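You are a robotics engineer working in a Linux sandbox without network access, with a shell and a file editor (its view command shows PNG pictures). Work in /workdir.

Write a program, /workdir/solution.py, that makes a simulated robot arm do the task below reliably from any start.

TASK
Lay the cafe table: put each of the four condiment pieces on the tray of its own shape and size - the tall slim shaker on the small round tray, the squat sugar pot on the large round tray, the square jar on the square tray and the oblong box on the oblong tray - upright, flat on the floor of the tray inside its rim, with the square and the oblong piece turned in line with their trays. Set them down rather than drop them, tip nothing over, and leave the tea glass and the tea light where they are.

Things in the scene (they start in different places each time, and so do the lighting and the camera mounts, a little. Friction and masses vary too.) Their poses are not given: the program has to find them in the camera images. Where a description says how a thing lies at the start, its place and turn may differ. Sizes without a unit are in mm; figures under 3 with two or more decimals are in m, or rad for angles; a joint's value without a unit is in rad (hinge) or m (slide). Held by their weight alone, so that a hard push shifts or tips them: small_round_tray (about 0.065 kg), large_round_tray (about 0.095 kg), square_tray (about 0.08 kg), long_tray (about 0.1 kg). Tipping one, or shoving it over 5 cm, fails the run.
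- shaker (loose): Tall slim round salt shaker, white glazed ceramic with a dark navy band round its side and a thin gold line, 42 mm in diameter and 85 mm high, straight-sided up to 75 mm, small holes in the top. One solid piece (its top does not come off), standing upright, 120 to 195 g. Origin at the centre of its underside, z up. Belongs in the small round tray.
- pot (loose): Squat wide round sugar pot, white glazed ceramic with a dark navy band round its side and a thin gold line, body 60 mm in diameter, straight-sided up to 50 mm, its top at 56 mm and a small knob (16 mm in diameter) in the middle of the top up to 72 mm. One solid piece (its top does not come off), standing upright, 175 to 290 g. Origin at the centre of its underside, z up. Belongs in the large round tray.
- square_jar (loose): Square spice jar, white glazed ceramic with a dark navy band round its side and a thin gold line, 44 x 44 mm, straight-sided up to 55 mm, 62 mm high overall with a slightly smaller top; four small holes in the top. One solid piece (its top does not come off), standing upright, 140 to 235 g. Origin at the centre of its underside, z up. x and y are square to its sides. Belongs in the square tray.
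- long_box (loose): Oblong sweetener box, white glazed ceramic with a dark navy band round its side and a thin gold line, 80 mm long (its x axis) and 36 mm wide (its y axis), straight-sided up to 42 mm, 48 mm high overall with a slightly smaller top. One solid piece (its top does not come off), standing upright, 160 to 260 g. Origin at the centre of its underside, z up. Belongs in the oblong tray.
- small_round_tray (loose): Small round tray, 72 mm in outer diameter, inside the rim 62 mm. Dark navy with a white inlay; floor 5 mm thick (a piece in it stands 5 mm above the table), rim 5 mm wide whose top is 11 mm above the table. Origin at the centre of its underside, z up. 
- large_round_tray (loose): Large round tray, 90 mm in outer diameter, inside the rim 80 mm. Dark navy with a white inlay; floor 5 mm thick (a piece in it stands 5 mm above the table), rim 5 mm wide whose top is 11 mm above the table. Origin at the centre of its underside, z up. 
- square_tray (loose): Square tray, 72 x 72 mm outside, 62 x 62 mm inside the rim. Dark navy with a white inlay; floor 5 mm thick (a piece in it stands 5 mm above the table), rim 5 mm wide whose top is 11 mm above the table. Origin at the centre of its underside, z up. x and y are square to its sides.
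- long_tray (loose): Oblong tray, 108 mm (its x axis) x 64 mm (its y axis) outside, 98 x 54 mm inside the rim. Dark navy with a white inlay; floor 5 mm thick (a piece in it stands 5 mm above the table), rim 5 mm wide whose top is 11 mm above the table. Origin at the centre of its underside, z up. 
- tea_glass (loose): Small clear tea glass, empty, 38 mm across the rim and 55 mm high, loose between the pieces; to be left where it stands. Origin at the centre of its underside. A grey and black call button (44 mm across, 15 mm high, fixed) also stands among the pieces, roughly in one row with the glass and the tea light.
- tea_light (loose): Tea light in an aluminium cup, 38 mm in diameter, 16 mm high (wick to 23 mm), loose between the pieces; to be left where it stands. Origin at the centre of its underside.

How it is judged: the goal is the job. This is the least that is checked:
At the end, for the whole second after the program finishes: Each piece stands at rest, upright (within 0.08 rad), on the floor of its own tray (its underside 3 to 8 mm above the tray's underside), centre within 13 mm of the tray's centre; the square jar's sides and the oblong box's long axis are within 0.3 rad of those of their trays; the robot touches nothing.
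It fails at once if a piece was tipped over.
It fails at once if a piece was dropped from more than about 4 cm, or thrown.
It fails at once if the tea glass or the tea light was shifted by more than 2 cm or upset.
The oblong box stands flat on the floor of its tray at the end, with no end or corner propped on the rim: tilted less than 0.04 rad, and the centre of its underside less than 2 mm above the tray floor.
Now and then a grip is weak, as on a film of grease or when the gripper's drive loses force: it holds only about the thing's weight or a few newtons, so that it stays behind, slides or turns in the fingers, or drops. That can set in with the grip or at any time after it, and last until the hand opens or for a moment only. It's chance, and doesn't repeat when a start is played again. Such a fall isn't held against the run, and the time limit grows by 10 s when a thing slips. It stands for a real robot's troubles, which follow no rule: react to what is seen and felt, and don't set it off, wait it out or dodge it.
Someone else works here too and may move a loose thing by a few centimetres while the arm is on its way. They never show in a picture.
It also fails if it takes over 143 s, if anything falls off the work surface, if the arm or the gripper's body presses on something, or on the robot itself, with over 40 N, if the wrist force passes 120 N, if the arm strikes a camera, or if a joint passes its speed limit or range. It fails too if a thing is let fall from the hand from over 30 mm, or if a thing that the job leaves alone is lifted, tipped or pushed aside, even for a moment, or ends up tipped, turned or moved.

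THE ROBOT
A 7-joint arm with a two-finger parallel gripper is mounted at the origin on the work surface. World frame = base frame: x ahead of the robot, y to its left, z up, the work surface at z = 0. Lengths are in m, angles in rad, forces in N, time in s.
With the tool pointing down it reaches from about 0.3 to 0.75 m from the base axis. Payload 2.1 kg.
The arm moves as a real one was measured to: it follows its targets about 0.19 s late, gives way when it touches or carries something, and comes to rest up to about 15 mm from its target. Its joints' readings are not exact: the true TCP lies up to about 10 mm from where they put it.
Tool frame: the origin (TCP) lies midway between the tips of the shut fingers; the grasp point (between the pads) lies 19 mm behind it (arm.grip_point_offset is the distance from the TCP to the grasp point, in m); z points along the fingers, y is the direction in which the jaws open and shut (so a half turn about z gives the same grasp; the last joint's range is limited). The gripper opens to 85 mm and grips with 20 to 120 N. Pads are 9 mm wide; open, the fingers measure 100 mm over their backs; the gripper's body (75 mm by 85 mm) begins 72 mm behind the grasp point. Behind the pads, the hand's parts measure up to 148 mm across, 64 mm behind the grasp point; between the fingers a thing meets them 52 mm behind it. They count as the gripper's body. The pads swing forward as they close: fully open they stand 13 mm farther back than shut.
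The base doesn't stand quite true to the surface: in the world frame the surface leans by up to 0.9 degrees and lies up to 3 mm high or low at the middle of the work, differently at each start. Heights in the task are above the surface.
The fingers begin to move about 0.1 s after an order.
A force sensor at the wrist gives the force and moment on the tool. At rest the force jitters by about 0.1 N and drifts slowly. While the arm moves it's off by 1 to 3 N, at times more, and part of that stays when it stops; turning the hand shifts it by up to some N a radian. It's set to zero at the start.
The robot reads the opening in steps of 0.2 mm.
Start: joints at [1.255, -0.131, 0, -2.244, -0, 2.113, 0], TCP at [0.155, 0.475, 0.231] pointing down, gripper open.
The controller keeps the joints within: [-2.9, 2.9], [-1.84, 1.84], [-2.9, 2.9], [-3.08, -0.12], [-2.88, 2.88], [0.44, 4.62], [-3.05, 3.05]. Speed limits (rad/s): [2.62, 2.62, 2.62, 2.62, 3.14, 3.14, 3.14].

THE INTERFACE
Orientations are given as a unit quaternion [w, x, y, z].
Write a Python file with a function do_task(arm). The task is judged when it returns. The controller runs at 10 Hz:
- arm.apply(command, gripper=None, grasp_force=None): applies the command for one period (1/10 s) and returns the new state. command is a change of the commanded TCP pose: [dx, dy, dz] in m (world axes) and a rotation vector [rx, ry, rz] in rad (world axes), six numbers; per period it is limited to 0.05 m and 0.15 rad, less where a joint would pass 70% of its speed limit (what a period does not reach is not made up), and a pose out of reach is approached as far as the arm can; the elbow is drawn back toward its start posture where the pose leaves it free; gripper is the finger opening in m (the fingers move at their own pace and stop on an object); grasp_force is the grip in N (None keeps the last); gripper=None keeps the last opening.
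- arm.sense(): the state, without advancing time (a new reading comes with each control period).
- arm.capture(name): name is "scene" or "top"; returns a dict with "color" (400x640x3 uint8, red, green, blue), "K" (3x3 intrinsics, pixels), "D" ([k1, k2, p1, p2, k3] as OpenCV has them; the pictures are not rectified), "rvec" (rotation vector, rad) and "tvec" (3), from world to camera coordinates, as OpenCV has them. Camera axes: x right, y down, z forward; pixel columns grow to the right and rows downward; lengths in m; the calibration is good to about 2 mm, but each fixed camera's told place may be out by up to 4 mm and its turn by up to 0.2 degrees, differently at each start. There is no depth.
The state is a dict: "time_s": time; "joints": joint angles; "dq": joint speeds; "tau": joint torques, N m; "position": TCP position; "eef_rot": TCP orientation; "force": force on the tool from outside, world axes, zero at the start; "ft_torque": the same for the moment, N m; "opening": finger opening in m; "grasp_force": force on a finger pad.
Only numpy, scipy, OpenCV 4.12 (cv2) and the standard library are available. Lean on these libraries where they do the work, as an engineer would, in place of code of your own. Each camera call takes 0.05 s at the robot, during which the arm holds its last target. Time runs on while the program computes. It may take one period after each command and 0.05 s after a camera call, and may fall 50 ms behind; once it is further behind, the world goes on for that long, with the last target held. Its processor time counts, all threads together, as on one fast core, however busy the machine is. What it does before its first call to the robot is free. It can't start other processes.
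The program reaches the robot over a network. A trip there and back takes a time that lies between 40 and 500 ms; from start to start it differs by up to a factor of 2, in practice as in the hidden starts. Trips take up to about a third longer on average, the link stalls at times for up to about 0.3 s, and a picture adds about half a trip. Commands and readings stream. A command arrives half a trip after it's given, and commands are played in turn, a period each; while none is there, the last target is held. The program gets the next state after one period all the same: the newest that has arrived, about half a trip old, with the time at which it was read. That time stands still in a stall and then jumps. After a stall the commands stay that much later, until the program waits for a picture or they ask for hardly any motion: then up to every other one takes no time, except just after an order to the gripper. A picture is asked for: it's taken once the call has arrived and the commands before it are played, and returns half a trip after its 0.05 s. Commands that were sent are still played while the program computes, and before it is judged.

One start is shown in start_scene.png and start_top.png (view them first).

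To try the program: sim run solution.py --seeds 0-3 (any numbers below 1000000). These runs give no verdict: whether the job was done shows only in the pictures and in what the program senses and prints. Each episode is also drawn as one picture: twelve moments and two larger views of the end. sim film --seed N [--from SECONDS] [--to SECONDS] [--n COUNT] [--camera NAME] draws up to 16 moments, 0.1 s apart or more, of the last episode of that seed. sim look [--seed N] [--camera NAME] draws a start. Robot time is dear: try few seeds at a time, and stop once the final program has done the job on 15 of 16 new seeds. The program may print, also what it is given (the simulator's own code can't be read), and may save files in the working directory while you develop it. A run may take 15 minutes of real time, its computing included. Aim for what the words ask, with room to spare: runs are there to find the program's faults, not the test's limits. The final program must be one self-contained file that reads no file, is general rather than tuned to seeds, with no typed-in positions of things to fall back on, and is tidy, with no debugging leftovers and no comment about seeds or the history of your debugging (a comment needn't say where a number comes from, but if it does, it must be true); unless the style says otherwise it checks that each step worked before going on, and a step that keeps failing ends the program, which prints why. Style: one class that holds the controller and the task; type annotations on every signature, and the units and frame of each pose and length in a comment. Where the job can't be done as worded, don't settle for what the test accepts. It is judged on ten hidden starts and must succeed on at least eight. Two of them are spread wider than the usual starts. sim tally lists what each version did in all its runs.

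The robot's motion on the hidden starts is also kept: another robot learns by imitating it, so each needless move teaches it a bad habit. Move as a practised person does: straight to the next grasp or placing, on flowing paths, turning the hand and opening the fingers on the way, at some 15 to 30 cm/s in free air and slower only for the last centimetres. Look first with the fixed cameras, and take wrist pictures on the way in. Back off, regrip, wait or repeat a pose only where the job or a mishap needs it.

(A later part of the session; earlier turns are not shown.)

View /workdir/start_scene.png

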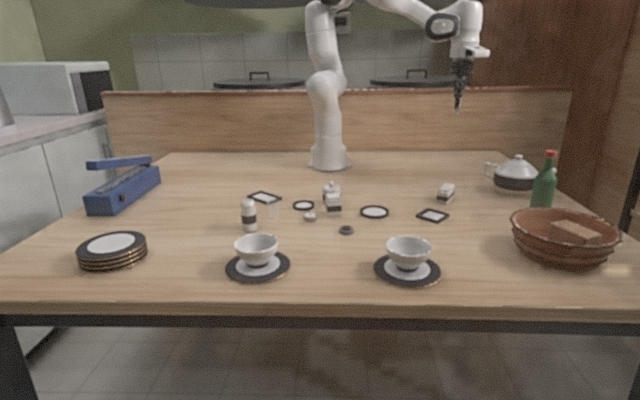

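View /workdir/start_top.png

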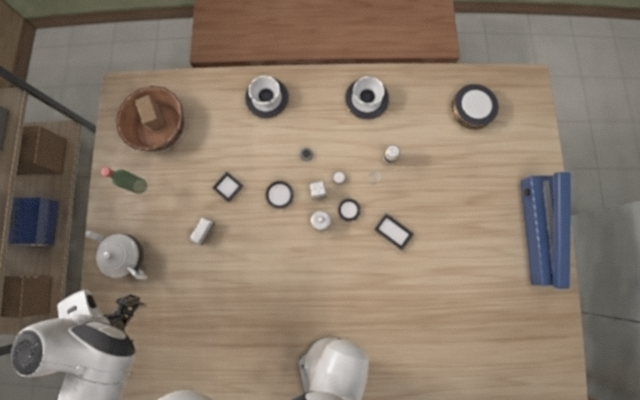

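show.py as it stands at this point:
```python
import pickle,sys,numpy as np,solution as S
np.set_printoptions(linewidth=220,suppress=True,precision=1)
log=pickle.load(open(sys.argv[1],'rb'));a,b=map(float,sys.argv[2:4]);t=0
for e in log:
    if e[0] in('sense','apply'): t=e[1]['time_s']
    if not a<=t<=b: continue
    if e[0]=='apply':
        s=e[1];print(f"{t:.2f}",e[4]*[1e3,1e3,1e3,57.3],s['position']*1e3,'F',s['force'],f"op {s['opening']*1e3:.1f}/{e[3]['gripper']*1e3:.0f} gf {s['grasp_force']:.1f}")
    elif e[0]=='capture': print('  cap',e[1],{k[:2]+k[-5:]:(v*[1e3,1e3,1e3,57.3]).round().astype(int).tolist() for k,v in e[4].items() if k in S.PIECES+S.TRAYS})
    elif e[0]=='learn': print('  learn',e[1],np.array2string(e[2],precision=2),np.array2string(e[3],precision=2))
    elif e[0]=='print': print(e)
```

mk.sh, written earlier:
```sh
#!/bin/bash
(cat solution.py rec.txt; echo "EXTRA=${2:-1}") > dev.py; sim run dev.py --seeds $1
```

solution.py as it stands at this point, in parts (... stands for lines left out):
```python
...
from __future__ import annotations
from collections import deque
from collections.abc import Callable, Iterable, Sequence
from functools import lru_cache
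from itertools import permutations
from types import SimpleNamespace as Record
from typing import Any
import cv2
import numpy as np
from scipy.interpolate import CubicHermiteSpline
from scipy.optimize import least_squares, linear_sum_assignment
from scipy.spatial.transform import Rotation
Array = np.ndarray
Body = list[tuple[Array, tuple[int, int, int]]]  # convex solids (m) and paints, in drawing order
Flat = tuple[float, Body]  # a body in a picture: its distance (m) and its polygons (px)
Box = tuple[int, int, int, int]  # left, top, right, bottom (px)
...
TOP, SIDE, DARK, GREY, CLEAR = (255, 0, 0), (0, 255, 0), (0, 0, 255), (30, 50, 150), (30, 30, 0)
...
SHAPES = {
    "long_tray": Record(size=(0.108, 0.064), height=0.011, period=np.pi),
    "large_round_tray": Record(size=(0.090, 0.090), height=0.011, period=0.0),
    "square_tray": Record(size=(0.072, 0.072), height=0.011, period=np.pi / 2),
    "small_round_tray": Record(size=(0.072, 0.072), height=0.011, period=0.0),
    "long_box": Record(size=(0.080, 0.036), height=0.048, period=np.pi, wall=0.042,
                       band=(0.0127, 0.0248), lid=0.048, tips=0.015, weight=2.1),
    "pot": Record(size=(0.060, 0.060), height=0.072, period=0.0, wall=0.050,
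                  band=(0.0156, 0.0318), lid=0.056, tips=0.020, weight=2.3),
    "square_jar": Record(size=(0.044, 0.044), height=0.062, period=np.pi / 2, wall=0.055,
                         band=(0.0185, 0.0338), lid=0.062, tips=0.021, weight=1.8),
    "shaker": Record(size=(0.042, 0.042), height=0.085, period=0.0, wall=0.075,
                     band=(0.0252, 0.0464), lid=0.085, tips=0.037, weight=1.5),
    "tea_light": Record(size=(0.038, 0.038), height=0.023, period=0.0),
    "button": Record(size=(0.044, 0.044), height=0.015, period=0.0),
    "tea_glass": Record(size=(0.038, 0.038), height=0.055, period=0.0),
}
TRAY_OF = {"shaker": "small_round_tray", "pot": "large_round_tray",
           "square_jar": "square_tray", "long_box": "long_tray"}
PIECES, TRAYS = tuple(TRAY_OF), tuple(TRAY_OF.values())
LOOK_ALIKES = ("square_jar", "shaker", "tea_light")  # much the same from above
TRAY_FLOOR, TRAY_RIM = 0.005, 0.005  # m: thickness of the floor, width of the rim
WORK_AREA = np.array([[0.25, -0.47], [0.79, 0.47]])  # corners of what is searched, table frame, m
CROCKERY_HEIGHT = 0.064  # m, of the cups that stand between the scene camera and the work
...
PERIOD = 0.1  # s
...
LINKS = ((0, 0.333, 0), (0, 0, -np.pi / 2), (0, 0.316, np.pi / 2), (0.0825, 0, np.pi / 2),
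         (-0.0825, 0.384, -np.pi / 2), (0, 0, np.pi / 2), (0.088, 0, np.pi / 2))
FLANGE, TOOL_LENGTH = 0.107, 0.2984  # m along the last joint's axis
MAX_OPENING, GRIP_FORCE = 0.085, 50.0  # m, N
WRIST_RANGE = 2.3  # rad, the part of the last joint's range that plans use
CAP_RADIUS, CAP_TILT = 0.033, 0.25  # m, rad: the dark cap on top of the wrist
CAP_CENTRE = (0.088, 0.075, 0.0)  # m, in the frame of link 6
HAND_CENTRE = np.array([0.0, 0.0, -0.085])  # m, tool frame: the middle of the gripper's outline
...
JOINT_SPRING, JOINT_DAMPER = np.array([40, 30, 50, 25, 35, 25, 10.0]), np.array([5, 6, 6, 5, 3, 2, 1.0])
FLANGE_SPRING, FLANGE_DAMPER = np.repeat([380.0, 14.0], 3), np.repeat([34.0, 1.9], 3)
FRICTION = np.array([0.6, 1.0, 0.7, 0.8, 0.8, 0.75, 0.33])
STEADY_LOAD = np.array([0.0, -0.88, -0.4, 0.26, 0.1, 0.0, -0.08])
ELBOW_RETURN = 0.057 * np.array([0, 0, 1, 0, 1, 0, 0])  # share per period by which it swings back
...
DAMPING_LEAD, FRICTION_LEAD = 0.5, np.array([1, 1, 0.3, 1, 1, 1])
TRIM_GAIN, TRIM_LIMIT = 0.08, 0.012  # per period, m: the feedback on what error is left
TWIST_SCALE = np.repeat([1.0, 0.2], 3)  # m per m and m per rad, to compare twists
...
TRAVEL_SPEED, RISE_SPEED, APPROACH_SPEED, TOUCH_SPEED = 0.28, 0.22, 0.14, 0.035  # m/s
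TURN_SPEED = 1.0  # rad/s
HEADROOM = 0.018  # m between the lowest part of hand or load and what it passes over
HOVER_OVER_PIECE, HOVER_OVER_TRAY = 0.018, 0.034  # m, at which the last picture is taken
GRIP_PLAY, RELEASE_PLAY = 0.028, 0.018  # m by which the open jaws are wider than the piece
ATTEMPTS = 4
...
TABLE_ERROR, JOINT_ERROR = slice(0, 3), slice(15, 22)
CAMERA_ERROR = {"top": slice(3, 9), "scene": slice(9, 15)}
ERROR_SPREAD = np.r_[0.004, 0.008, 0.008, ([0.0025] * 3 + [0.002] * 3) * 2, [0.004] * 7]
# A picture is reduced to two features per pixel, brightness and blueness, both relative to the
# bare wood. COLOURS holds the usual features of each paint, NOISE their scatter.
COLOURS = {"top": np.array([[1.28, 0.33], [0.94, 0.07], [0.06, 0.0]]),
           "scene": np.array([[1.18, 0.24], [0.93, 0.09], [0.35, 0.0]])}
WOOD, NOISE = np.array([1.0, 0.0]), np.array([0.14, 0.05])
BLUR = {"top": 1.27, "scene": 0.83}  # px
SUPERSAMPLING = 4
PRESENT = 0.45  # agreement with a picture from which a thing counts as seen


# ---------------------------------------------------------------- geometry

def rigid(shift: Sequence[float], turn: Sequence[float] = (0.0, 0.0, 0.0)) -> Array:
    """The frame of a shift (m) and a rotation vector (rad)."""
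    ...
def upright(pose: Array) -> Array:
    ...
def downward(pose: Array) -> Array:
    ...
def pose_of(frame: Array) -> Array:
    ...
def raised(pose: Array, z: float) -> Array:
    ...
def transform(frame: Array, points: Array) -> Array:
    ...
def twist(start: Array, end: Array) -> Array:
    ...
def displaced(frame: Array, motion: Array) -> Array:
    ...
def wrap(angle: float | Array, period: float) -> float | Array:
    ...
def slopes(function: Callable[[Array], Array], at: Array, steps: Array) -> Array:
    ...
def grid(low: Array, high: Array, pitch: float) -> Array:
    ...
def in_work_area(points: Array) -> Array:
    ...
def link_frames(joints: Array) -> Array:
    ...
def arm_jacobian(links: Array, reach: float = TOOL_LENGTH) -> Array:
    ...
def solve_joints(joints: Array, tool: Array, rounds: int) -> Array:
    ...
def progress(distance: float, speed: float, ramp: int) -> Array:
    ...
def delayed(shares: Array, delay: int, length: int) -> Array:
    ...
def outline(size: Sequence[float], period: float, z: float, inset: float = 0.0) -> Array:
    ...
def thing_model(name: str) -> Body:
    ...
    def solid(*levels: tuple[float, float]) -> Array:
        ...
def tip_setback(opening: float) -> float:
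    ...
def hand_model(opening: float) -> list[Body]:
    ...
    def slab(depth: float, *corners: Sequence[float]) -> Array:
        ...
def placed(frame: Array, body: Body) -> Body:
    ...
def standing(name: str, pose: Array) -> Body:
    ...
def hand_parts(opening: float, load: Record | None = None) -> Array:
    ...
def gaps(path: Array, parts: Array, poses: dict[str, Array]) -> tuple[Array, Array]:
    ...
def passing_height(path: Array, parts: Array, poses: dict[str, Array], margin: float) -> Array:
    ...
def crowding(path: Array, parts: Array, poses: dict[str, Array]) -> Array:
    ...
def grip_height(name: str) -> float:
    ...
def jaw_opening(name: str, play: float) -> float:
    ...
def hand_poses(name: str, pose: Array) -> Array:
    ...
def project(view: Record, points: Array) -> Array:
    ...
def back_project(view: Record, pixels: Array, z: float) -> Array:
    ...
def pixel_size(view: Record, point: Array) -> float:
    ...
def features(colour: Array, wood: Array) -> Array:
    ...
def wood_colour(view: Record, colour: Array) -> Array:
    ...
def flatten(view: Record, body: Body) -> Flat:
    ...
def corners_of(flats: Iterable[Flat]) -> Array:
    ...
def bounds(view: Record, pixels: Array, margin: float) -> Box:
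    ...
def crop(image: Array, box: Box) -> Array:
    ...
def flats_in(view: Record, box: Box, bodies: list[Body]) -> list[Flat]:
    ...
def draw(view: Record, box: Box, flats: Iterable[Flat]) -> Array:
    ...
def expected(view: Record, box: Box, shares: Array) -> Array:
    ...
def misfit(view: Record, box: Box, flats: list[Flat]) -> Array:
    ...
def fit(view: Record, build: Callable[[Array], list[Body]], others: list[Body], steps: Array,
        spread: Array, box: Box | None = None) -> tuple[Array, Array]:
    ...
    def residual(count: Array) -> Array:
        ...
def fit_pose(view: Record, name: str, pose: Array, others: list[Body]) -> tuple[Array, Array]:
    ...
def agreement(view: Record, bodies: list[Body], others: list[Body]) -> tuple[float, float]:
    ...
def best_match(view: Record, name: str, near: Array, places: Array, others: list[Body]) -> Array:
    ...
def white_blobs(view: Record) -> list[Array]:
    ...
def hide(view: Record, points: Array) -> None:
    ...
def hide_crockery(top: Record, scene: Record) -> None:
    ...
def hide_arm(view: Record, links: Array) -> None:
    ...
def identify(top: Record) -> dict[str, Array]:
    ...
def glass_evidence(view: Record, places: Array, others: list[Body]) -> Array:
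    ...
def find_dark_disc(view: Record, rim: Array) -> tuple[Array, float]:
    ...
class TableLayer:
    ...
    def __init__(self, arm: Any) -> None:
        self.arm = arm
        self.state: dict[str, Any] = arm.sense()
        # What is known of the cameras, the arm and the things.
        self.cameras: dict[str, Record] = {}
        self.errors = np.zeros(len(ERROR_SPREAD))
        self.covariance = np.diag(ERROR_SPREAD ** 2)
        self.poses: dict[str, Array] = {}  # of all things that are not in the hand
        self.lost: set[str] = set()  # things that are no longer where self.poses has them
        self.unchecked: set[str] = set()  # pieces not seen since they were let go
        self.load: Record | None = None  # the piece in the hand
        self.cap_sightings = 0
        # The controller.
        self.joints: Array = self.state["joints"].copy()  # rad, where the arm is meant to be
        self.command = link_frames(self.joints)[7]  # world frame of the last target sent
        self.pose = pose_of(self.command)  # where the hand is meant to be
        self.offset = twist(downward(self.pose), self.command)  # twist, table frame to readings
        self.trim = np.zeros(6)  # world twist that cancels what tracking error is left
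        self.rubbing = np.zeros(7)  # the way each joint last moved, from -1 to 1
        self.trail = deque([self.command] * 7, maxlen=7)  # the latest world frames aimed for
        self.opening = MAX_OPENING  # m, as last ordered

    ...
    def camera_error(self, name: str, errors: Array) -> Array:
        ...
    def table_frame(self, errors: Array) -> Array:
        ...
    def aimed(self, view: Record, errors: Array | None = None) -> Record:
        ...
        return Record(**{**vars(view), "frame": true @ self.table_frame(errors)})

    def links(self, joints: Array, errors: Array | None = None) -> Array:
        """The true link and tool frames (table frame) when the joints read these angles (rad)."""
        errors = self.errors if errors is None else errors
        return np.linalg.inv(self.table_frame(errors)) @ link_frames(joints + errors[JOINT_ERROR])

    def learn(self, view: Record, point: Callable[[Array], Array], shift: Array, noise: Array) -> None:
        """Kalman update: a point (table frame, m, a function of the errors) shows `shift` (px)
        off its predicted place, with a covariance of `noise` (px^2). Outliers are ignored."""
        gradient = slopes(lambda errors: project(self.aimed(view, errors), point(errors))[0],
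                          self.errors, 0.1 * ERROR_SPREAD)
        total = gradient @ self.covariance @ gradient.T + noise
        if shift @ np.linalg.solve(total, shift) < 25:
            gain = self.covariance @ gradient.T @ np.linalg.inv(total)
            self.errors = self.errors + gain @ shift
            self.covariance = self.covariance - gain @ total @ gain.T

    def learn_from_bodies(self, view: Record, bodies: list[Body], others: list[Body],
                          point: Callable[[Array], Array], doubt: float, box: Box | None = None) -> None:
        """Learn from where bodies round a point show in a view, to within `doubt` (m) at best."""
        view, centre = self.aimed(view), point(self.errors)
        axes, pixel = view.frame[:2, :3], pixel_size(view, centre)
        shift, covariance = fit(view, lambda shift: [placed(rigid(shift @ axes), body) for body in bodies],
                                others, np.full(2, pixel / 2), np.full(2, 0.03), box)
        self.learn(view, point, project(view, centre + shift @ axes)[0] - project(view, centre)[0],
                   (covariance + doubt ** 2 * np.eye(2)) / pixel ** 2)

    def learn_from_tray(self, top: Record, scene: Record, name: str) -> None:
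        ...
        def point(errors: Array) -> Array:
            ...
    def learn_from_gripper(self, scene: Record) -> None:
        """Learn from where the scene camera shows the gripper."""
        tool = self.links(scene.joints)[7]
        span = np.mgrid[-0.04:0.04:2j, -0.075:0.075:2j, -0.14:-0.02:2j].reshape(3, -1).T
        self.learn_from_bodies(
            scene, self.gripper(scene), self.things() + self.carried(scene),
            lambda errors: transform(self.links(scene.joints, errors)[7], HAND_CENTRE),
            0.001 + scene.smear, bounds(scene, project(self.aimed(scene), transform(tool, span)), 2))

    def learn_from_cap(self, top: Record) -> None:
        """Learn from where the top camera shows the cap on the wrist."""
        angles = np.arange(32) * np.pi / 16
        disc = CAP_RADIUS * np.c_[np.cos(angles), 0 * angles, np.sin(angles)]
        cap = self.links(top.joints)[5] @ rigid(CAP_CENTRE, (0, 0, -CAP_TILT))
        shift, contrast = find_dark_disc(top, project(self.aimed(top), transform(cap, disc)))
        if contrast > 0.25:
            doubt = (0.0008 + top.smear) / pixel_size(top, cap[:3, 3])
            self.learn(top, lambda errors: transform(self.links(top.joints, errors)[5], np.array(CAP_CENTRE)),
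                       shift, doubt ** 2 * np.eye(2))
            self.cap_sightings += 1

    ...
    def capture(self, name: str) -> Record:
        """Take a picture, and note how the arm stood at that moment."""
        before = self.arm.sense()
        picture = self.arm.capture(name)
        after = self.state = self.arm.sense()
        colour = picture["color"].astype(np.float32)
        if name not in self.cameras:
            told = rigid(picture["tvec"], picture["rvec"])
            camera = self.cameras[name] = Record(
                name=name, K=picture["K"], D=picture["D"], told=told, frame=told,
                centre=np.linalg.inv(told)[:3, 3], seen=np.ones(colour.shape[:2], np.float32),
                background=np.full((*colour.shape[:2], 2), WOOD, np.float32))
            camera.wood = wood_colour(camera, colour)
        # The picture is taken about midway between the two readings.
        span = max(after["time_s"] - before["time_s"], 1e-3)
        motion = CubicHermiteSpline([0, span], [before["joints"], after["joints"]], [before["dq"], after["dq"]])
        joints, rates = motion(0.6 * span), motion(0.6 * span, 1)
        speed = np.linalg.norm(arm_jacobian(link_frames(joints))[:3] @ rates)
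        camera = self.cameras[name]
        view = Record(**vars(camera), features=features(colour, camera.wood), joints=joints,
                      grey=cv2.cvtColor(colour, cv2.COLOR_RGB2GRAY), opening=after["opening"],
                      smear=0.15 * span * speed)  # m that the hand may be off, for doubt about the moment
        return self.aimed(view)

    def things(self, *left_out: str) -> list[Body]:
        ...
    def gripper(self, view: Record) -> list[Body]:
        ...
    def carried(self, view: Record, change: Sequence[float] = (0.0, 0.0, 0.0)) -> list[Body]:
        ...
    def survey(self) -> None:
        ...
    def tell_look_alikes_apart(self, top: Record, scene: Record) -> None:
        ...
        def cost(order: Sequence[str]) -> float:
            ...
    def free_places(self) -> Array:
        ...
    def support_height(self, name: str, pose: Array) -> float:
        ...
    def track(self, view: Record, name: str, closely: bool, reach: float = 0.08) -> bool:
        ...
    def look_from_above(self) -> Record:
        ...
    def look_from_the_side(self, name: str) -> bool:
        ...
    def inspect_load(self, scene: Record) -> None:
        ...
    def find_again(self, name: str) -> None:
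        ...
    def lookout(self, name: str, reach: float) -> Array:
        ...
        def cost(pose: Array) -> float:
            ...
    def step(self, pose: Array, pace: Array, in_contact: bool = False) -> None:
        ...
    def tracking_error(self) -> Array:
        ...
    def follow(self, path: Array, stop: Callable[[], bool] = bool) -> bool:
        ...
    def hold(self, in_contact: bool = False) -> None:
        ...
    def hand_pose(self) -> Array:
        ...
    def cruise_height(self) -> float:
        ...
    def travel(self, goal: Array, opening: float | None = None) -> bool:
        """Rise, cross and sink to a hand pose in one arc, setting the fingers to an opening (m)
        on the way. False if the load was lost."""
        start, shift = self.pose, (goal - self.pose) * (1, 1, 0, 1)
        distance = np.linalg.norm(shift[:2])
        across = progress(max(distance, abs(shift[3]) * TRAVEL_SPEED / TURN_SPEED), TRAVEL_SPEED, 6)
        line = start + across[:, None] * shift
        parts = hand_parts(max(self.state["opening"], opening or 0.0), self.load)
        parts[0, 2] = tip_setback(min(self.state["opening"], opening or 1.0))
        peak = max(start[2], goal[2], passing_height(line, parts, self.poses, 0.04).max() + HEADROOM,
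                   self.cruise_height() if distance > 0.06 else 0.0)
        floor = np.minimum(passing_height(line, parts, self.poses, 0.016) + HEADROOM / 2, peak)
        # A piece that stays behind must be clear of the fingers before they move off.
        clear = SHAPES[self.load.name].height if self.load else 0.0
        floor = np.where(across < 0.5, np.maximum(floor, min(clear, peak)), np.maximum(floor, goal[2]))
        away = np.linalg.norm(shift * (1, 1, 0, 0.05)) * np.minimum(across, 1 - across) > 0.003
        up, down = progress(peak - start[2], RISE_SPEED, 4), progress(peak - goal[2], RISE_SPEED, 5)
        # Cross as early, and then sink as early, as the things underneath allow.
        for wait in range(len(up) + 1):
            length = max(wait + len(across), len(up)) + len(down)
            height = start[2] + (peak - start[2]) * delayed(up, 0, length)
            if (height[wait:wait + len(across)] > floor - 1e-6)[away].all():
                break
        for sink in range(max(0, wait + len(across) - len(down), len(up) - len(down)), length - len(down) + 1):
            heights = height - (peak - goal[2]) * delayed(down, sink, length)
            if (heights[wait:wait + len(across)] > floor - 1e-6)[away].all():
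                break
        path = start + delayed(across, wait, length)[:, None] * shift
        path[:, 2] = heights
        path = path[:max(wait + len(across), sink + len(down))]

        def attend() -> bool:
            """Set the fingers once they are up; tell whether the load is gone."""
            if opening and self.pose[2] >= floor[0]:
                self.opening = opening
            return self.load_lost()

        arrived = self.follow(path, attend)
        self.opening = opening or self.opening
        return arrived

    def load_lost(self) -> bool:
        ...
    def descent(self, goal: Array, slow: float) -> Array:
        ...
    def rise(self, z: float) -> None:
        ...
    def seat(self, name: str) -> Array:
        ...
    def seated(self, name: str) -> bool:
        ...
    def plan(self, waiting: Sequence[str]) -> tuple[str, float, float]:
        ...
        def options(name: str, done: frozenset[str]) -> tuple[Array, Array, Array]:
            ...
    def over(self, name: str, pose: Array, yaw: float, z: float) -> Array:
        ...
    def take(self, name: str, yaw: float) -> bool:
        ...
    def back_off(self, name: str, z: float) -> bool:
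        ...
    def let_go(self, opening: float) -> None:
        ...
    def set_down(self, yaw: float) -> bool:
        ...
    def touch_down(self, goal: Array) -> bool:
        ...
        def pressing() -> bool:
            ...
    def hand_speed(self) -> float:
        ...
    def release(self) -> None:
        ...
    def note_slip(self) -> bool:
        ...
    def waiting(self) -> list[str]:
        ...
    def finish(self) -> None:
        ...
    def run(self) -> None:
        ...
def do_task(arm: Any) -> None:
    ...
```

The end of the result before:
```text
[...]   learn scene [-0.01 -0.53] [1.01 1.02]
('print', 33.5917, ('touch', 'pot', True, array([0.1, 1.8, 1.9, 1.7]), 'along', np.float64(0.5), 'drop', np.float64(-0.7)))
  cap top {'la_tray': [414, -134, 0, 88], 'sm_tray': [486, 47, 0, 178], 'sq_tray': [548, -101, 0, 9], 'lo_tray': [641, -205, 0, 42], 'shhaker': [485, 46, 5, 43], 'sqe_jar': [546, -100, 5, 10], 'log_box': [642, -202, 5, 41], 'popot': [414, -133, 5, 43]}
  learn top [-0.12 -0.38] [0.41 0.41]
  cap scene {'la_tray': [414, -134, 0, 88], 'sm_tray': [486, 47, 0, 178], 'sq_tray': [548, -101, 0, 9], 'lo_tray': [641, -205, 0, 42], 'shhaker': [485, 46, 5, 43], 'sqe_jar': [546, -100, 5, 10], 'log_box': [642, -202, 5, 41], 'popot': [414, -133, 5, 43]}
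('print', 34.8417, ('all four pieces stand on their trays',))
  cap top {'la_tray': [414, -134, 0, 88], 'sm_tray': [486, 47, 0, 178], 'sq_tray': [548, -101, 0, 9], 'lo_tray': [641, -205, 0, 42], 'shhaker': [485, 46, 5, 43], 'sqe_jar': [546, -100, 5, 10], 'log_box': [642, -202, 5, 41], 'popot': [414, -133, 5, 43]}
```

```bash
cd /workdir; python - <<'E'
s=open('solution.py').read()
def rep(a,b):
    global s
    assert s.count(a)==1,(a,s.count(a)); s=s.replace(a,b)
a=s.index("        # The picture is taken about midway");b=s.index("        return self.aimed(view)\n")
s=s[:a]+'''        # Three half trips and the camera's 0.05 s lie between the readings, more after a stall;
        # the picture is about half a trip older than the second.
        span = max(after["time_s"] - before["time_s"], 0.06)
        self.half_trip = min(self.half_trip, (span - 0.05) / 3)
        motion = CubicHermiteSpline([-span, 0], [before["joints"], after["joints"]], [before["dq"], after["dq"]])
        moment, camera = -self.half_trip - PICTURE_AGE, self.cameras[name]
        view = Record(**vars(camera), features=features(colour, camera.wood), joints=motion(moment),
                      grey=cv2.cvtColor(colour, cv2.COLOR_RGB2GRAY), opening=after["opening"],
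                      smear=0.03 * motion(moment, 1))  # rad, for doubt about that moment
'''+s[b:]
rep("        self.cap_sightings = 0\n","        self.cap_sightings = 0\n        self.half_trip = 0.25  # s, the shortest seen on the link\n")
rep("PRESENT = 0.45","PICTURE_AGE = 0.025\nPRESENT = 0.45")
rep("point: Callable[[Array], Array], shift: Array, noise: Array) -> None:","point: Locator, shift: Array, noise: Array) -> None:")
rep('''(table frame, m, a function of the errors) shows `shift` (px)
        off its predicted place, with a covariance of `noise` (px^2). Outliers are ignored."""
        gradient = slopes(lambda errors: project(self.aimed(view, errors), point(errors))[0],
                          self.errors, 0.1 * ERROR_SPREAD)
        total = gradient @ self.covariance @ gradient.T + noise
''','''shows `shift` (px) off its predicted place, with a covariance of
        `noise` (px^2). Outliers are ignored."""
        gradient = slopes(lambda errors: project(self.aimed(view, errors), point(errors))[0],
                          self.errors, 0.1 * ERROR_SPREAD)
        smear = gradient[:, JOINT_ERROR] @ view.smear
        total = gradient @ self.covariance @ gradient.T + noise + np.outer(smear, smear)
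''')
rep("point: Callable[[Array], Array], doubt","point: Locator, doubt")
rep("(px)\n\ncv2","(px)\nLocator = Callable[[Array], Array]  # a point (table frame, m) as a function of the unknown errors\n\ncv2")
rep("0.001 + scene.smear,","0.0012,")
rep("(0.0008 + top.smear) /","0.001 /")
rep("max(wait + len(across), len(up)) + len(down)\n","max(wait + len(across), len(up)) + len(down) + 2\n")
rep("max(0, wait + len(across) - len(down), len(up)","max(0, wait + len(across) + 2 - len(down), len(up)")
rep("path = path[:max(wait + len(across), sink + len(down))]","path = path[:sink + len(down)]")
open('solution.py','w').write(s)
E
./mk.sh 2-7
```

```text
seed 2: ran (38.31 s, 0.78 s of it while the program computed)
  peaks (forces smoothed over 0.04 s; joint_speed as a share of its limit): {'wrist_N': 13.97, 'joint_speed': 0.37}; upsets: ['shaker was moved 19 mm at 2.5 s']
  printed:
    3.4 the shaker has been moved
    9.0 touch shaker True [-0.1  0.3  3.5 -0.1] along 1.3 drop -0.1
    16.4 touch pot True [1.  0.1 0.6 0.5] along -0.6 drop 2.2
    24.0 touch square_jar True [-1.8 -0.4 -1.8 -0.5] along -0.8 drop -0.2
    31.8 touch long_box True [-0.7  0.7  0.4  3.5] along -0.7 drop -2.0
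    33.1 all four pieces stand on their trays
    final shaker [-6.4  0.5] -0.00; pot [-0.3  2. ] -0.00; square_jar [-2.5  0.5] 0.01; long_box [-4.   2.9] -0.04;
    data/run_20876_2590.pkl
seed 3: ran (35.89 s, 0.92 s of it while the program computed)
  peaks (forces smoothed over 0.04 s; joint_speed as a share of its limit): {'wrist_N': 7.8, 'joint_speed': 0.41}; upsets: ['shaker was moved 25 mm at 5.5 s']
  printed:
    8.4 touch square_jar True [ 1.1  0.1  0.8 -0.8] along -1.0 drop 1.4
    15.3 touch shaker True [-1.7 -0.1 -1.1  2.1] along -0.5 drop -1.3
    21.9 touch long_box True [ 1.8 -0.5  0.5  2.9] along -0.7 drop 0.3
    29.6 touch pot True [ 1.7 -0.7 -1.6 -0. ] along -0.4 drop -0.1
    30.9 all four pieces stand on their trays
    final shaker [-5.6 -0. ] 0.00; pot [4.1 7.5] -0.00; square_jar [-0.   8.2] 0.00; long_box [-1.8 -0.8] -0.05;
    data/run_20860_2579.pkl
seed 4: ran (37.06 s, 1.36 s of it while the program computed)
  peaks (forces smoothed over 0.04 s; joint_speed as a share of its limit): {'wrist_N': 10.93, 'joint_speed': 0.39}
  printed:
    9.7 touch shaker True [-0.1  0.9  1.  -0.1] along 0.8 drop -0.5
    16.5 touch square_jar True [-1.3  0.6 -1.  -3.4] along 0.1 drop 2.1
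    24.3 touch long_box True [-0.5  2.1  0.4  3.8] along -0.2 drop -1.4
    31.9 touch pot True [ 0.4  0.4 -1.5  0.7] along 0.2 drop 1.5
    33.4 all four pieces stand on their trays
    final shaker [2.8 7.6] -0.00; pot [ 0.1 -0.9] 0.00; square_jar [-0.4  3.8] -0.03; long_box [-2.2  7.4] -0.01;
    data/run_20864_2634.pkl
seed 5: ran (36.53 s, 1.04 s of it while the program computed)
  peaks (forces smoothed over 0.04 s; joint_speed as a share of its limit): {'wrist_N': 15.46, 'joint_speed': 0.4}
  printed:
    7.4 the long_box has shifted in the fingers
    8.7 touch long_box True [-0.1  0.5 -3.7 -3.6] along -7.4 drop 4.1
    16.3 touch pot True [1.2 0.9 0.1 0.7] along 0.7 drop -0.0
    24.2 touch shaker True [ 0.2 -1.6  0.8  0.8] along 1.1 drop 0.8
    29.9 the square_jar has shifted in the fingers
    31.4 touch square_jar True [ 1.6 -1.   4.6  1.1] along 4.8 drop -7.1
    32.7 all four pieces stand on their trays
    final shaker [-4.2 -2.5] -0.00; pot [1.8 5.6] -0.00; square_jar [-3.1 -2.5] 0.02; long_box [3.3 1.9] 0.04;
    data/run_20860_2616.pkl
seed 6: ran (37.39 s, 1.06 s of it while the program computed)
  peaks (forces smoothed over 0.04 s; joint_speed as a share of its limit): {'wrist_N': 8.41, 'joint_speed': 0.26}
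  printed:
    8.1 touch square_jar True [-2.6 -0.  -0.8 -0.4] along -1.1 drop 0.3
    15.3 touch pot True [-0.1  1.5  0.  -2.8] along -0.5 drop -0.3
    23.0 touch shaker True [-0.9 -0.3 -0.2 -0.8] along -2.0 drop -0.8
    31.3 touch long_box True [ 1.  -1.1  0.3 -7.2] along 0.9 drop -0.9
    32.6 all four pieces stand on their trays
    final shaker [-6.7 -1.1] -0.00; pot [-1.3  7.9] -0.00; square_jar [-2.8  5.9] -0.00; long_box [-2.1 -7.6] -0.01;
    data/run_20908_3018.pkl
seed 7: ran (34.26 s, 0.8 s of it while the program computed)
  peaks (forces smoothed over 0.04 s; joint_speed as a share of its limit): {'wrist_N': 11.08, 'joint_speed': 0.39}
  printed:
    6.8 touch long_box True [ 0.5 -0.4  1.1  0.8] along 0.6 drop 2.0
    14.4 touch square_jar True [-1.1  0.5 -2.9 -1.3] along 0.3 drop -2.3
    21.1 touch shaker True [-0.7 -1.2 -0.1  0.1] along -1.2 drop -0.0
    27.5 touch pot True [ 0.3 -0.6  0.8 -6. ] along -0.5 drop 0.9
    28.8 all four pieces stand on their trays
    final shaker [-5.   1.9] -0.00; pot [-3.6  0.4] 0.00; square_jar [-0.9  2.4] 0.02; long_box [-4. -2.] 0.03;
    data/run_20903_2416.pkl
seed 2 drawn, picture: /workdir/pics/film_22_2.png
seed 3 drawn, picture: /workdir/pics/film_22_3.png
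seed 4 drawn, picture: /workdir/pics/film_22_4.png
seed 5 drawn, picture: /workdir/pics/film_22_5.png
seed 6 drawn, picture: /workdir/pics/film_22_6.png
seed 7 drawn, picture: /workdir/pics/film_22_7.png
6 run
```

```bash
cd /workdir; cat > fin.py <<'E'
import pickle,sys,numpy as np,cv2,solution as S
R=[]
for f in sys.argv[1:]:
    log=pickle.load(open(f,'rb'));caps=[e for e in log if e[0]=='capture'];e=caps[-1];c=e[2];sc=[k for k in caps if k[1]=='scene'][-1][2]
    row=[]
    for c in (c,sc):
      v=S.Record(K=c['K'],D=c['D'],frame=S.rigid(c['tvec'],c['rvec']))
      for t in S.TRAYS:
        u=S.project(v,e[4][t][:3]+(0,0,.02))[0].round();row.append(cv2.resize(cv2.getRectSubPix(c['color'],(48,48),tuple(map(float,u))),None,fx=5,fy=5,interpolation=cv2.INTER_CUBIC))
    R.append(np.hstack(row))
cv2.imwrite('a.png',np.vstack(R)[...,::-1])
E
python fin.py data/run_20876* data/run_20860_2579* data/run_20864* data/run_20860_2616* data/run_20908* data/run_20903*
for f in data/run_20860_2579.pkl data/run_20908_3018.pkl data/run_20860_2616.pkl; do python show.py $f 0 99 | grep -E "learn|print" | cut -c1-70; echo; done
```

View /workdir/a.png

```text
  learn scene [0.46 2.24] [0.24 0.19]
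  learn scene [ 0.03 -0.65] [0.23 0.21]
  learn scene [-0.2  -0.85] [0.25 0.22]
  learn top [-0.5   0.88] [0.49 0.49]
  learn scene [-0.71 -2.03] [0.41 0.46]
  learn top [-0.12  0.25] [0.46 0.46]
  learn scene [1.1 0. ] [0.42 0.49]
('print', 8.4333, ('touch', 'square_jar', True, array([ 1.1,  0.1,  0.
  learn top [-1.75 -0.5 ] [0.46 0.46]
  learn scene [0.48 0.  ] [0.47 0.49]
  learn top [0.12 0.38] [0.44 0.44]
  learn scene [ 0.01 -0.  ] [0.43 0.49]
('print', 15.2917, ('touch', 'shaker', True, array([-1.7, -0.1, -1.1, 
  learn top [-0.12  0.  ] [0.46 0.46]
  learn scene [ 0.46 -1.43] [0.43 0.5 ]
  learn top [0.5 0. ] [0.44 0.44]
  learn scene [ 0.07 -0.02] [0.45 0.47]
('print', 21.9333, ('touch', 'long_box', True, array([ 1.8, -0.5,  0.5
  learn top [0.75 0.38] [0.44 0.44]
  learn scene [0.27 0.2 ] [0.47 0.48]
  learn top [0.25 0.38] [0.43 0.43]
  learn scene [-0.32 -0.77] [0.37 0.38]
('print', 29.6333, ('touch', 'pot', True, array([ 1.7, -0.7, -1.6, -0.
  learn top [-0.38 -0.25] [0.46 0.46]
('print', 30.8917, ('all four pieces stand on their trays',))

  learn scene [0.01 0.16] [0.26 0.23]
  learn scene [ 0.08 -0.06] [0.23 0.2 ]
  learn scene [-0.04 -0.28] [0.25 0.21]
  learn scene [-0.45 -0.08] [0.27 0.21]
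  learn top [-0.88  3.12] [0.48 0.48]
  learn scene [-0.12 -1.59] [0.43 0.46]
  learn top [0.12 0.25] [0.45 0.45]
  learn scene [-0.01 -0.7 ] [0.41 0.43]
('print', 8.125, ('touch', 'square_jar', True, array([-2.6, -0. , -0.8
  learn top [-0.62 -0.5 ] [0.46 0.46]
  learn scene [ 0.22 -0.01] [0.44 0.45]
  learn top [-0.75 -0.38] [0.45 0.45]
  learn scene [-0.42 -0.94] [0.4  0.41]
('print', 15.3, ('touch', 'pot', True, array([-0.1,  1.5,  0. , -2.8])
  learn top [-1.   -0.38] [0.46 0.46]
  learn scene [0.39 0.61] [0.46 0.46]
  learn top [-0.25  0.25] [0.45 0.45]
  learn scene [ 0.64 -0.78] [0.45 0.47]
('print', 23.0167, ('touch', 'shaker', True, array([-0.9, -0.3, -0.2, 
  learn top [0.5  0.25] [0.46 0.46]
  learn scene [-0.18 -0.68] [0.47 0.49]
  learn top [0.   0.38] [0.44 0.44]
  learn scene [ 0.48 -0.47] [0.42 0.44]
('print', 31.2667, ('touch', 'long_box', True, array([ 1. , -1.1,  0.3
  learn top [0.62 0.25] [0.46 0.46]
('print', 32.6167, ('all four pieces stand on their trays',))

  learn scene [-0.19 -0.8 ] [0.26 0.24]
  learn scene [-1.61  2.46] [0.24 0.21]
  learn scene [-0.08 -0.18] [0.23 0.2 ]
  learn scene [-0.06  0.04] [0.22 0.22]
  learn top [0.25 0.5 ] [0.49 0.49]
  learn scene [-0.1 -1.2] [0.4  0.43]
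  learn top [0.   0.25] [0.46 0.46]
  learn scene [ 1.49 -0.14] [0.43 0.44]
('print', 7.4083, ('the long_box has shifted in the fingers',))
('print', 8.6583, ('touch', 'long_box', True, array([-0.1,  0.5, -3.7,
  learn top [-0.88  0.5 ] [0.45 0.45]
  learn top [-0.38 -0.12] [0.49 0.49]
  learn scene [ 0.12 -0.41] [0.42 0.42]
  learn top [-0.25  0.25] [0.45 0.45]
  learn scene [ 0.1  -0.24] [0.43 0.44]
('print', 16.3, ('touch', 'pot', True, array([1.2, 0.9, 0.1, 0.7]), 'a
  learn top [-0.75  0.75] [0.44 0.44]
  learn scene [-0.27  0.14] [0.39 0.4 ]
  learn top [ 0.   -0.38] [0.47 0.47]
  learn scene [ 0.76 -0.37] [0.47 0.47]
('print', 24.2083, ('touch', 'shaker', True, array([ 0.2, -1.6,  0.8, 
  learn top [0.5 0. ] [0.45 0.45]
  learn scene [-0.09 -0.42] [0.49 0.5 ]
  learn top [0.5  0.12] [0.43 0.43]
  learn scene [ 0.2  -0.35] [0.41 0.44]
('print', 29.9, ('the square_jar has shifted in the fingers',))
  learn scene [-0.14  0.34] [0.41 0.44]
('print', 31.3667, ('touch', 'square_jar', np.True_, array([ 1.6, -1. 
  learn top [0.12 0.  ] [0.46 0.46]
('print', 32.675, ('all four pieces stand on their trays',))
```

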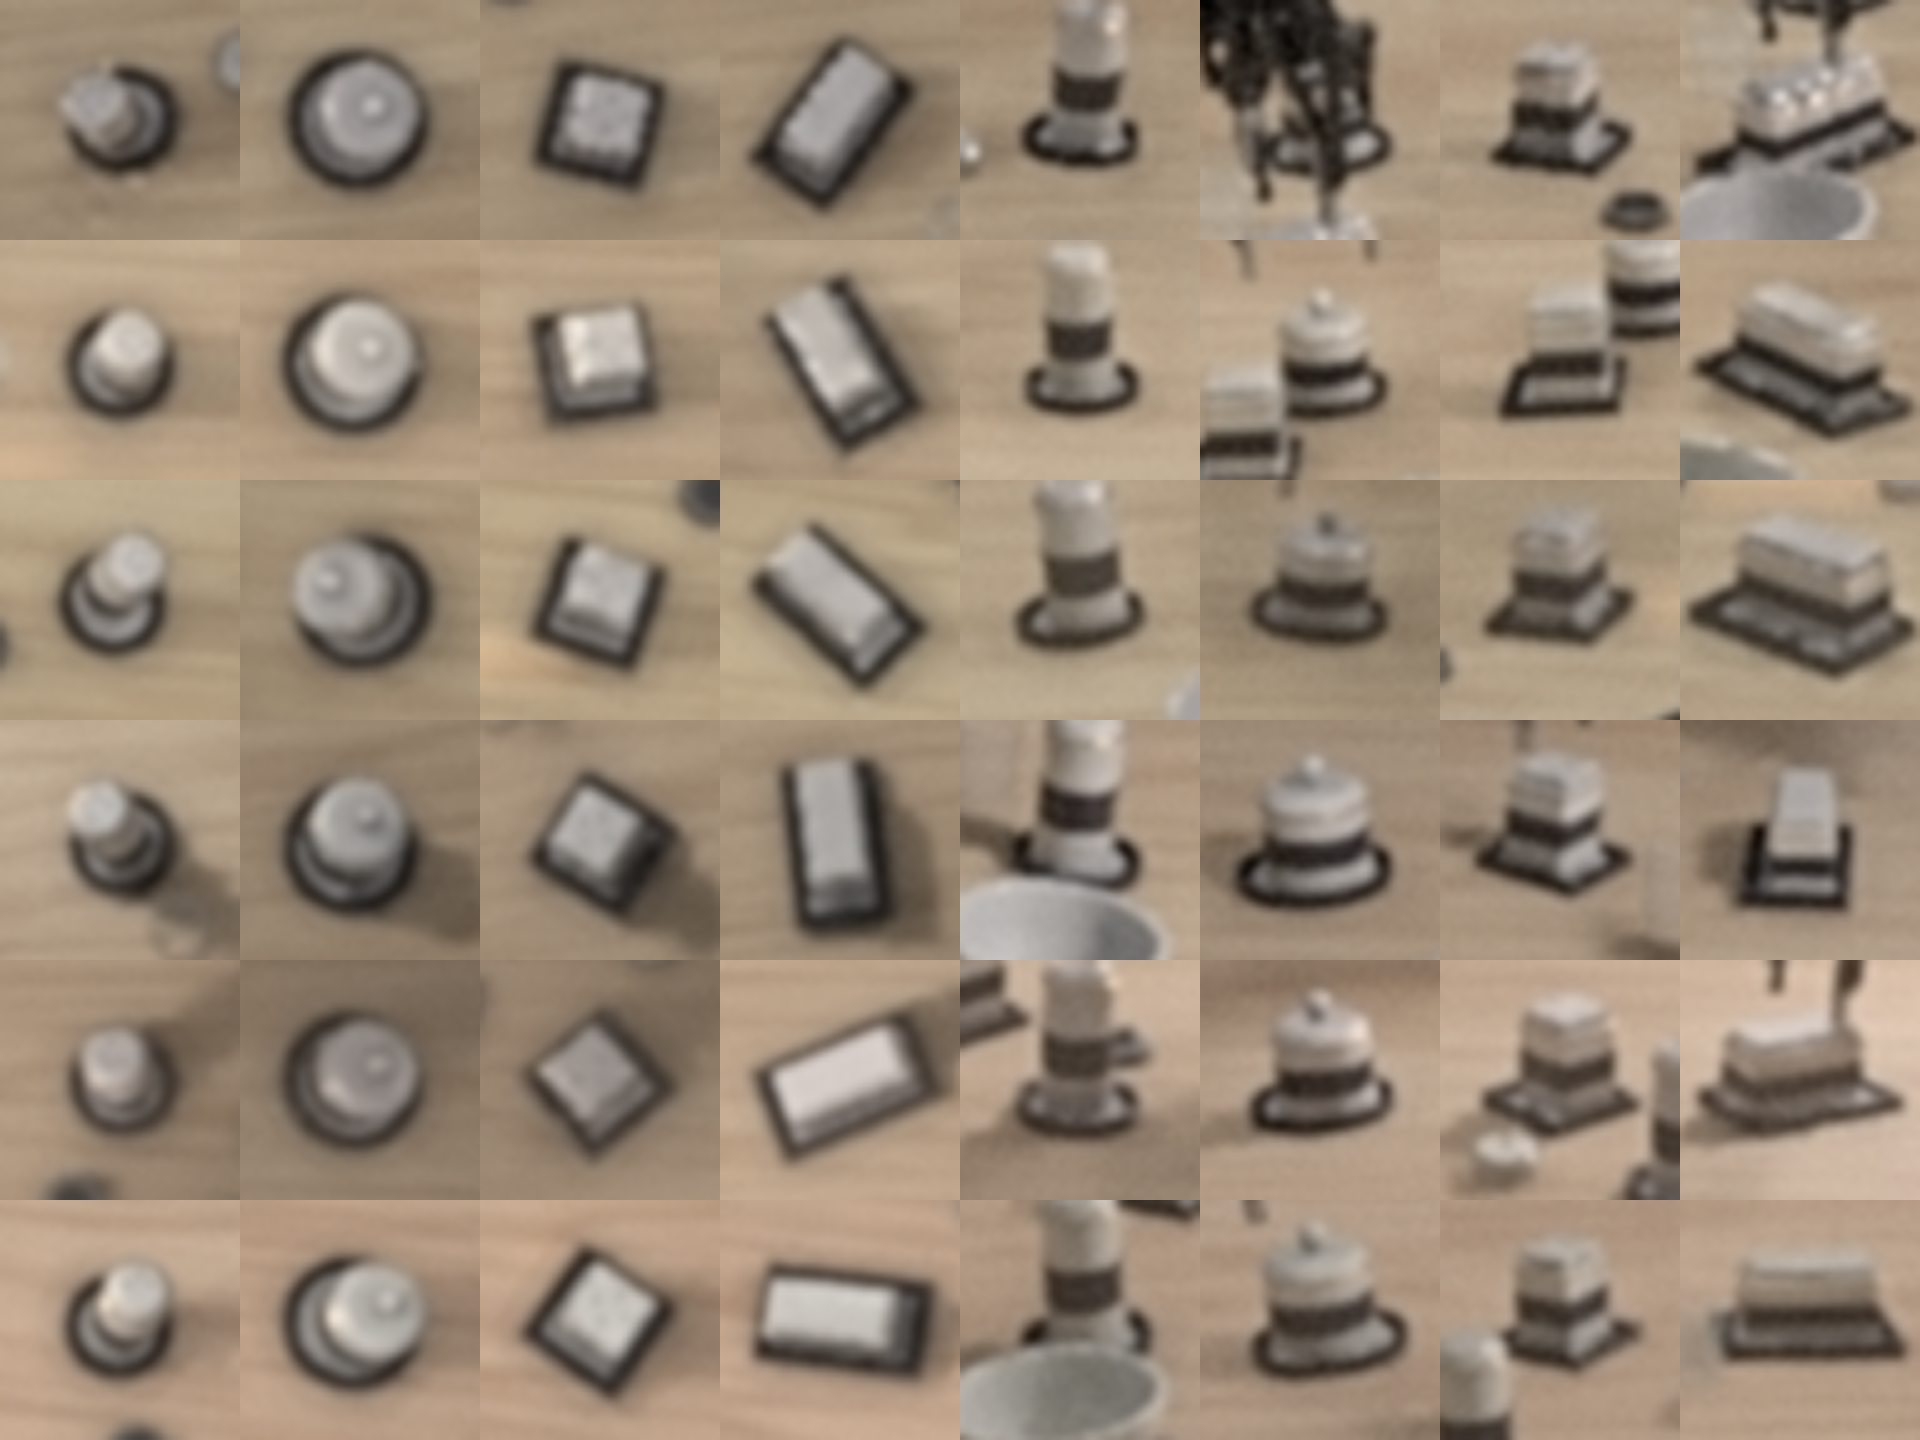

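```bash
cd /workdir; cat > rp.py <<'E'
import pickle,sys,glob,numpy as np,cv2,solution as S
from scipy.interpolate import CubicHermiteSpline
np.set_printoptions(linewidth=220,suppress=True,precision=2)
class Fake:
    def __init__(s,log): s.log=log;s.caps=[i for i,e in enumerate(log) if e[0]=='capture'];s.k=0;s.ph=0
    def sense(s):
        i=s.caps[s.k-s.ph];r=s.log[i+1 if s.ph else i-1][1];s.ph=0;return r
    def capture(s,n): e=s.log[s.caps[s.k]];s.k+=1;s.ph=1;return e[2]
def load(f):
    log=pickle.load(open(f,'rb'));a=Fake(log);T=S.TableLayer(a);T.survey();V=[]
    while a.k<len(a.caps):
        i=a.caps[a.k];e=log[i];v=T.capture(e[1]);v.poses=e[4];v.load=e[5];v.err=e[3];v.b=log[i-1][1];v.a=log[i+1][1];v.h=T.half_trip;V.append(v)
    return T,V
def at(T,v,err=None):
    T.errors=v.err if err is None else err;T.poses={k:p.copy() for k,p in v.poses.items()};T.load=S.Record(**v.load) if v.load else None;T.lost=set();return T.aimed(v)
E
cat > batch.py <<'E'
from rp import *
from scipy.optimize import least_squares
from multiprocessing import Pool
def meas(f):
    M=[];ol=S.TableLayer.learn
    def learn(self,view,pt,shift,noise):
        M.append(dict(name=view.name,z=S.project(self.aimed(view),pt(self.errors))[0]+shift,sd=np.sqrt(np.diag(noise)),p=pt(self.errors),top=S.project(self.aimed(self.cameras['top']),pt(self.errors)),v=view));ol(self,view,pt,shift,noise)
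    S.TableLayer.learn=learn
    T,V=load(f);nt=len(M);fin=V[-1].err
    for v in V[:-1]:
        w=at(T,v,fin);(T.learn_from_cap if v.name=='top' else T.learn_from_gripper)(w)
    S.TableLayer.learn=ol
    out=[]
    for i,m in enumerate(M):
        v=m.pop('v');m['tray']=i<nt
        if i>=nt: m.update(b=v.b,a=v.a,h=v.h,load=bool(v.load))
    T.arm=None
    for c in T.cameras.values(): c.wood=c.background=c.seen=None
    return T,M
def res(T,M,e,g):
    R=[];cams={n:T.aimed(c,e) for n,c in T.cameras.items()}
    for m in M:
        if m['tray']: p=S.back_project(cams['top'],m['top'],.011)[0]
        else:
            sp=max(m['a']['time_s']-m['b']['time_s'],.06);q=CubicHermiteSpline([-sp,0],[m['b']['joints'],m['a']['joints']],[m['b']['dq'],m['a']['dq']])(-m['h']-S.PICTURE_AGE-g[4]*.01)
            L=T.links(q,e);p=S.transform(L[5],np.array(S.CAP_CENTRE)+g[:3]*1e-3) if m['name']=='top' else S.transform(L[7],S.HAND_CENTRE+(g[5]*1e-3,g[6]*1e-3,g[3]*1e-3))
        R.append((m['z']-S.project(cams[m['name']],p)[0]))
    return np.array(R)
if __name__=='__main__':
    D=Pool(4).map(meas,sorted(glob.glob('data/run_*.pkl')));G=7;g=np.zeros(G);E=[np.zeros(22) for _ in D];n=len(D)
    for it in range(2):
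        A=[];b=[]
        for k,(T,M) in enumerate(D):
            w=1/np.array([m['sd'] for m in M]).ravel();f=lambda x:res(T,M,x[:22],x[22:]).ravel()*w;x=np.r_[E[k],g]
            J=S.slopes(f,x,np.r_[S.ERROR_SPREAD*.1,np.full(G,.1)]);r=f(x);rw=1/np.sqrt(1+(r/3)**2*(it>0));J*=rw[:,None];r*=rw;a=np.zeros((len(r)+22,22*n+G));a[:len(r),22*k:22*k+22]=J[:,:22];a[:len(r),-G:]=J[:,22:];a[len(r):,22*k:22*k+22]=np.diag(1/S.ERROR_SPREAD);A.append(a);b.append(np.r_[r,E[k]/S.ERROR_SPREAD])
        A=np.vstack(A);d=np.linalg.lstsq(A,-np.concatenate(b),rcond=None)[0];g+=d[-G:];E=[E[k]+d[22*k:22*k+22] for k in range(n)]
    print('cap xyz, hand z, age(10ms), hand x y',g,np.sqrt(np.diag(np.linalg.inv(A.T@A))[-G:]))
    print('rms/prior',np.sqrt(np.mean(np.square(E),0))/S.ERROR_SPREAD);print('mean/prior',np.mean(E,0)/S.ERROR_SPREAD)
    RR=[(m,r) for (T,M),e in zip(D,E) for m,r in zip(M,res(T,M,e,g))]
    for nm,sel in (('tray',lambda m:m['tray']),('cap',lambda m:m['name']=='top'),('hand',lambda m:m['name']=='scene' and not m['tray'] and not m['load']),('hand+load',lambda m:m['name']=='scene' and not m['tray'] and m['load'])):
        r=np.array([r for m,r in RR if sel(m)]);print(nm,len(r),r.mean(0),r.std(0),np.abs(r).max(0))
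E
OPENBLAS_NUM_THREADS=1 python batch.py
```

```text
cap xyz, hand z, age(10ms), hand x y [ 0.46 -3.98 -0.44 -2.7   4.24 -0.06 -1.12] [0.9  1.58 0.5  1.16 0.22 0.35 0.54]
rms/prior [0.5  0.97 0.7  0.67 0.56 0.45 0.5  0.48 0.43 0.54 0.26 0.52 0.62 0.74 0.41 0.55 1.12 0.86 0.9  0.22 0.53 0.  ]
mean/prior [-0.1   0.73  0.07  0.03 -0.15 -0.07 -0.06 -0.04  0.25  0.38 -0.16  0.06 -0.37 -0.35 -0.24  0.5   1.1   0.84 -0.89  0.15 -0.45 -0.  ]
tray 28 [-0.  0.] [0.09 0.07] [0.22 0.15]
cap 75 [-0.  0.] [0.13 0.11] [0.31 0.34]
hand 42 [ 0.01 -0.05] [0.13 0.3 ] [0.3  1.23]
hand+load 35 [0.01 0.08] [0.17 0.26] [0.4  0.62]
```

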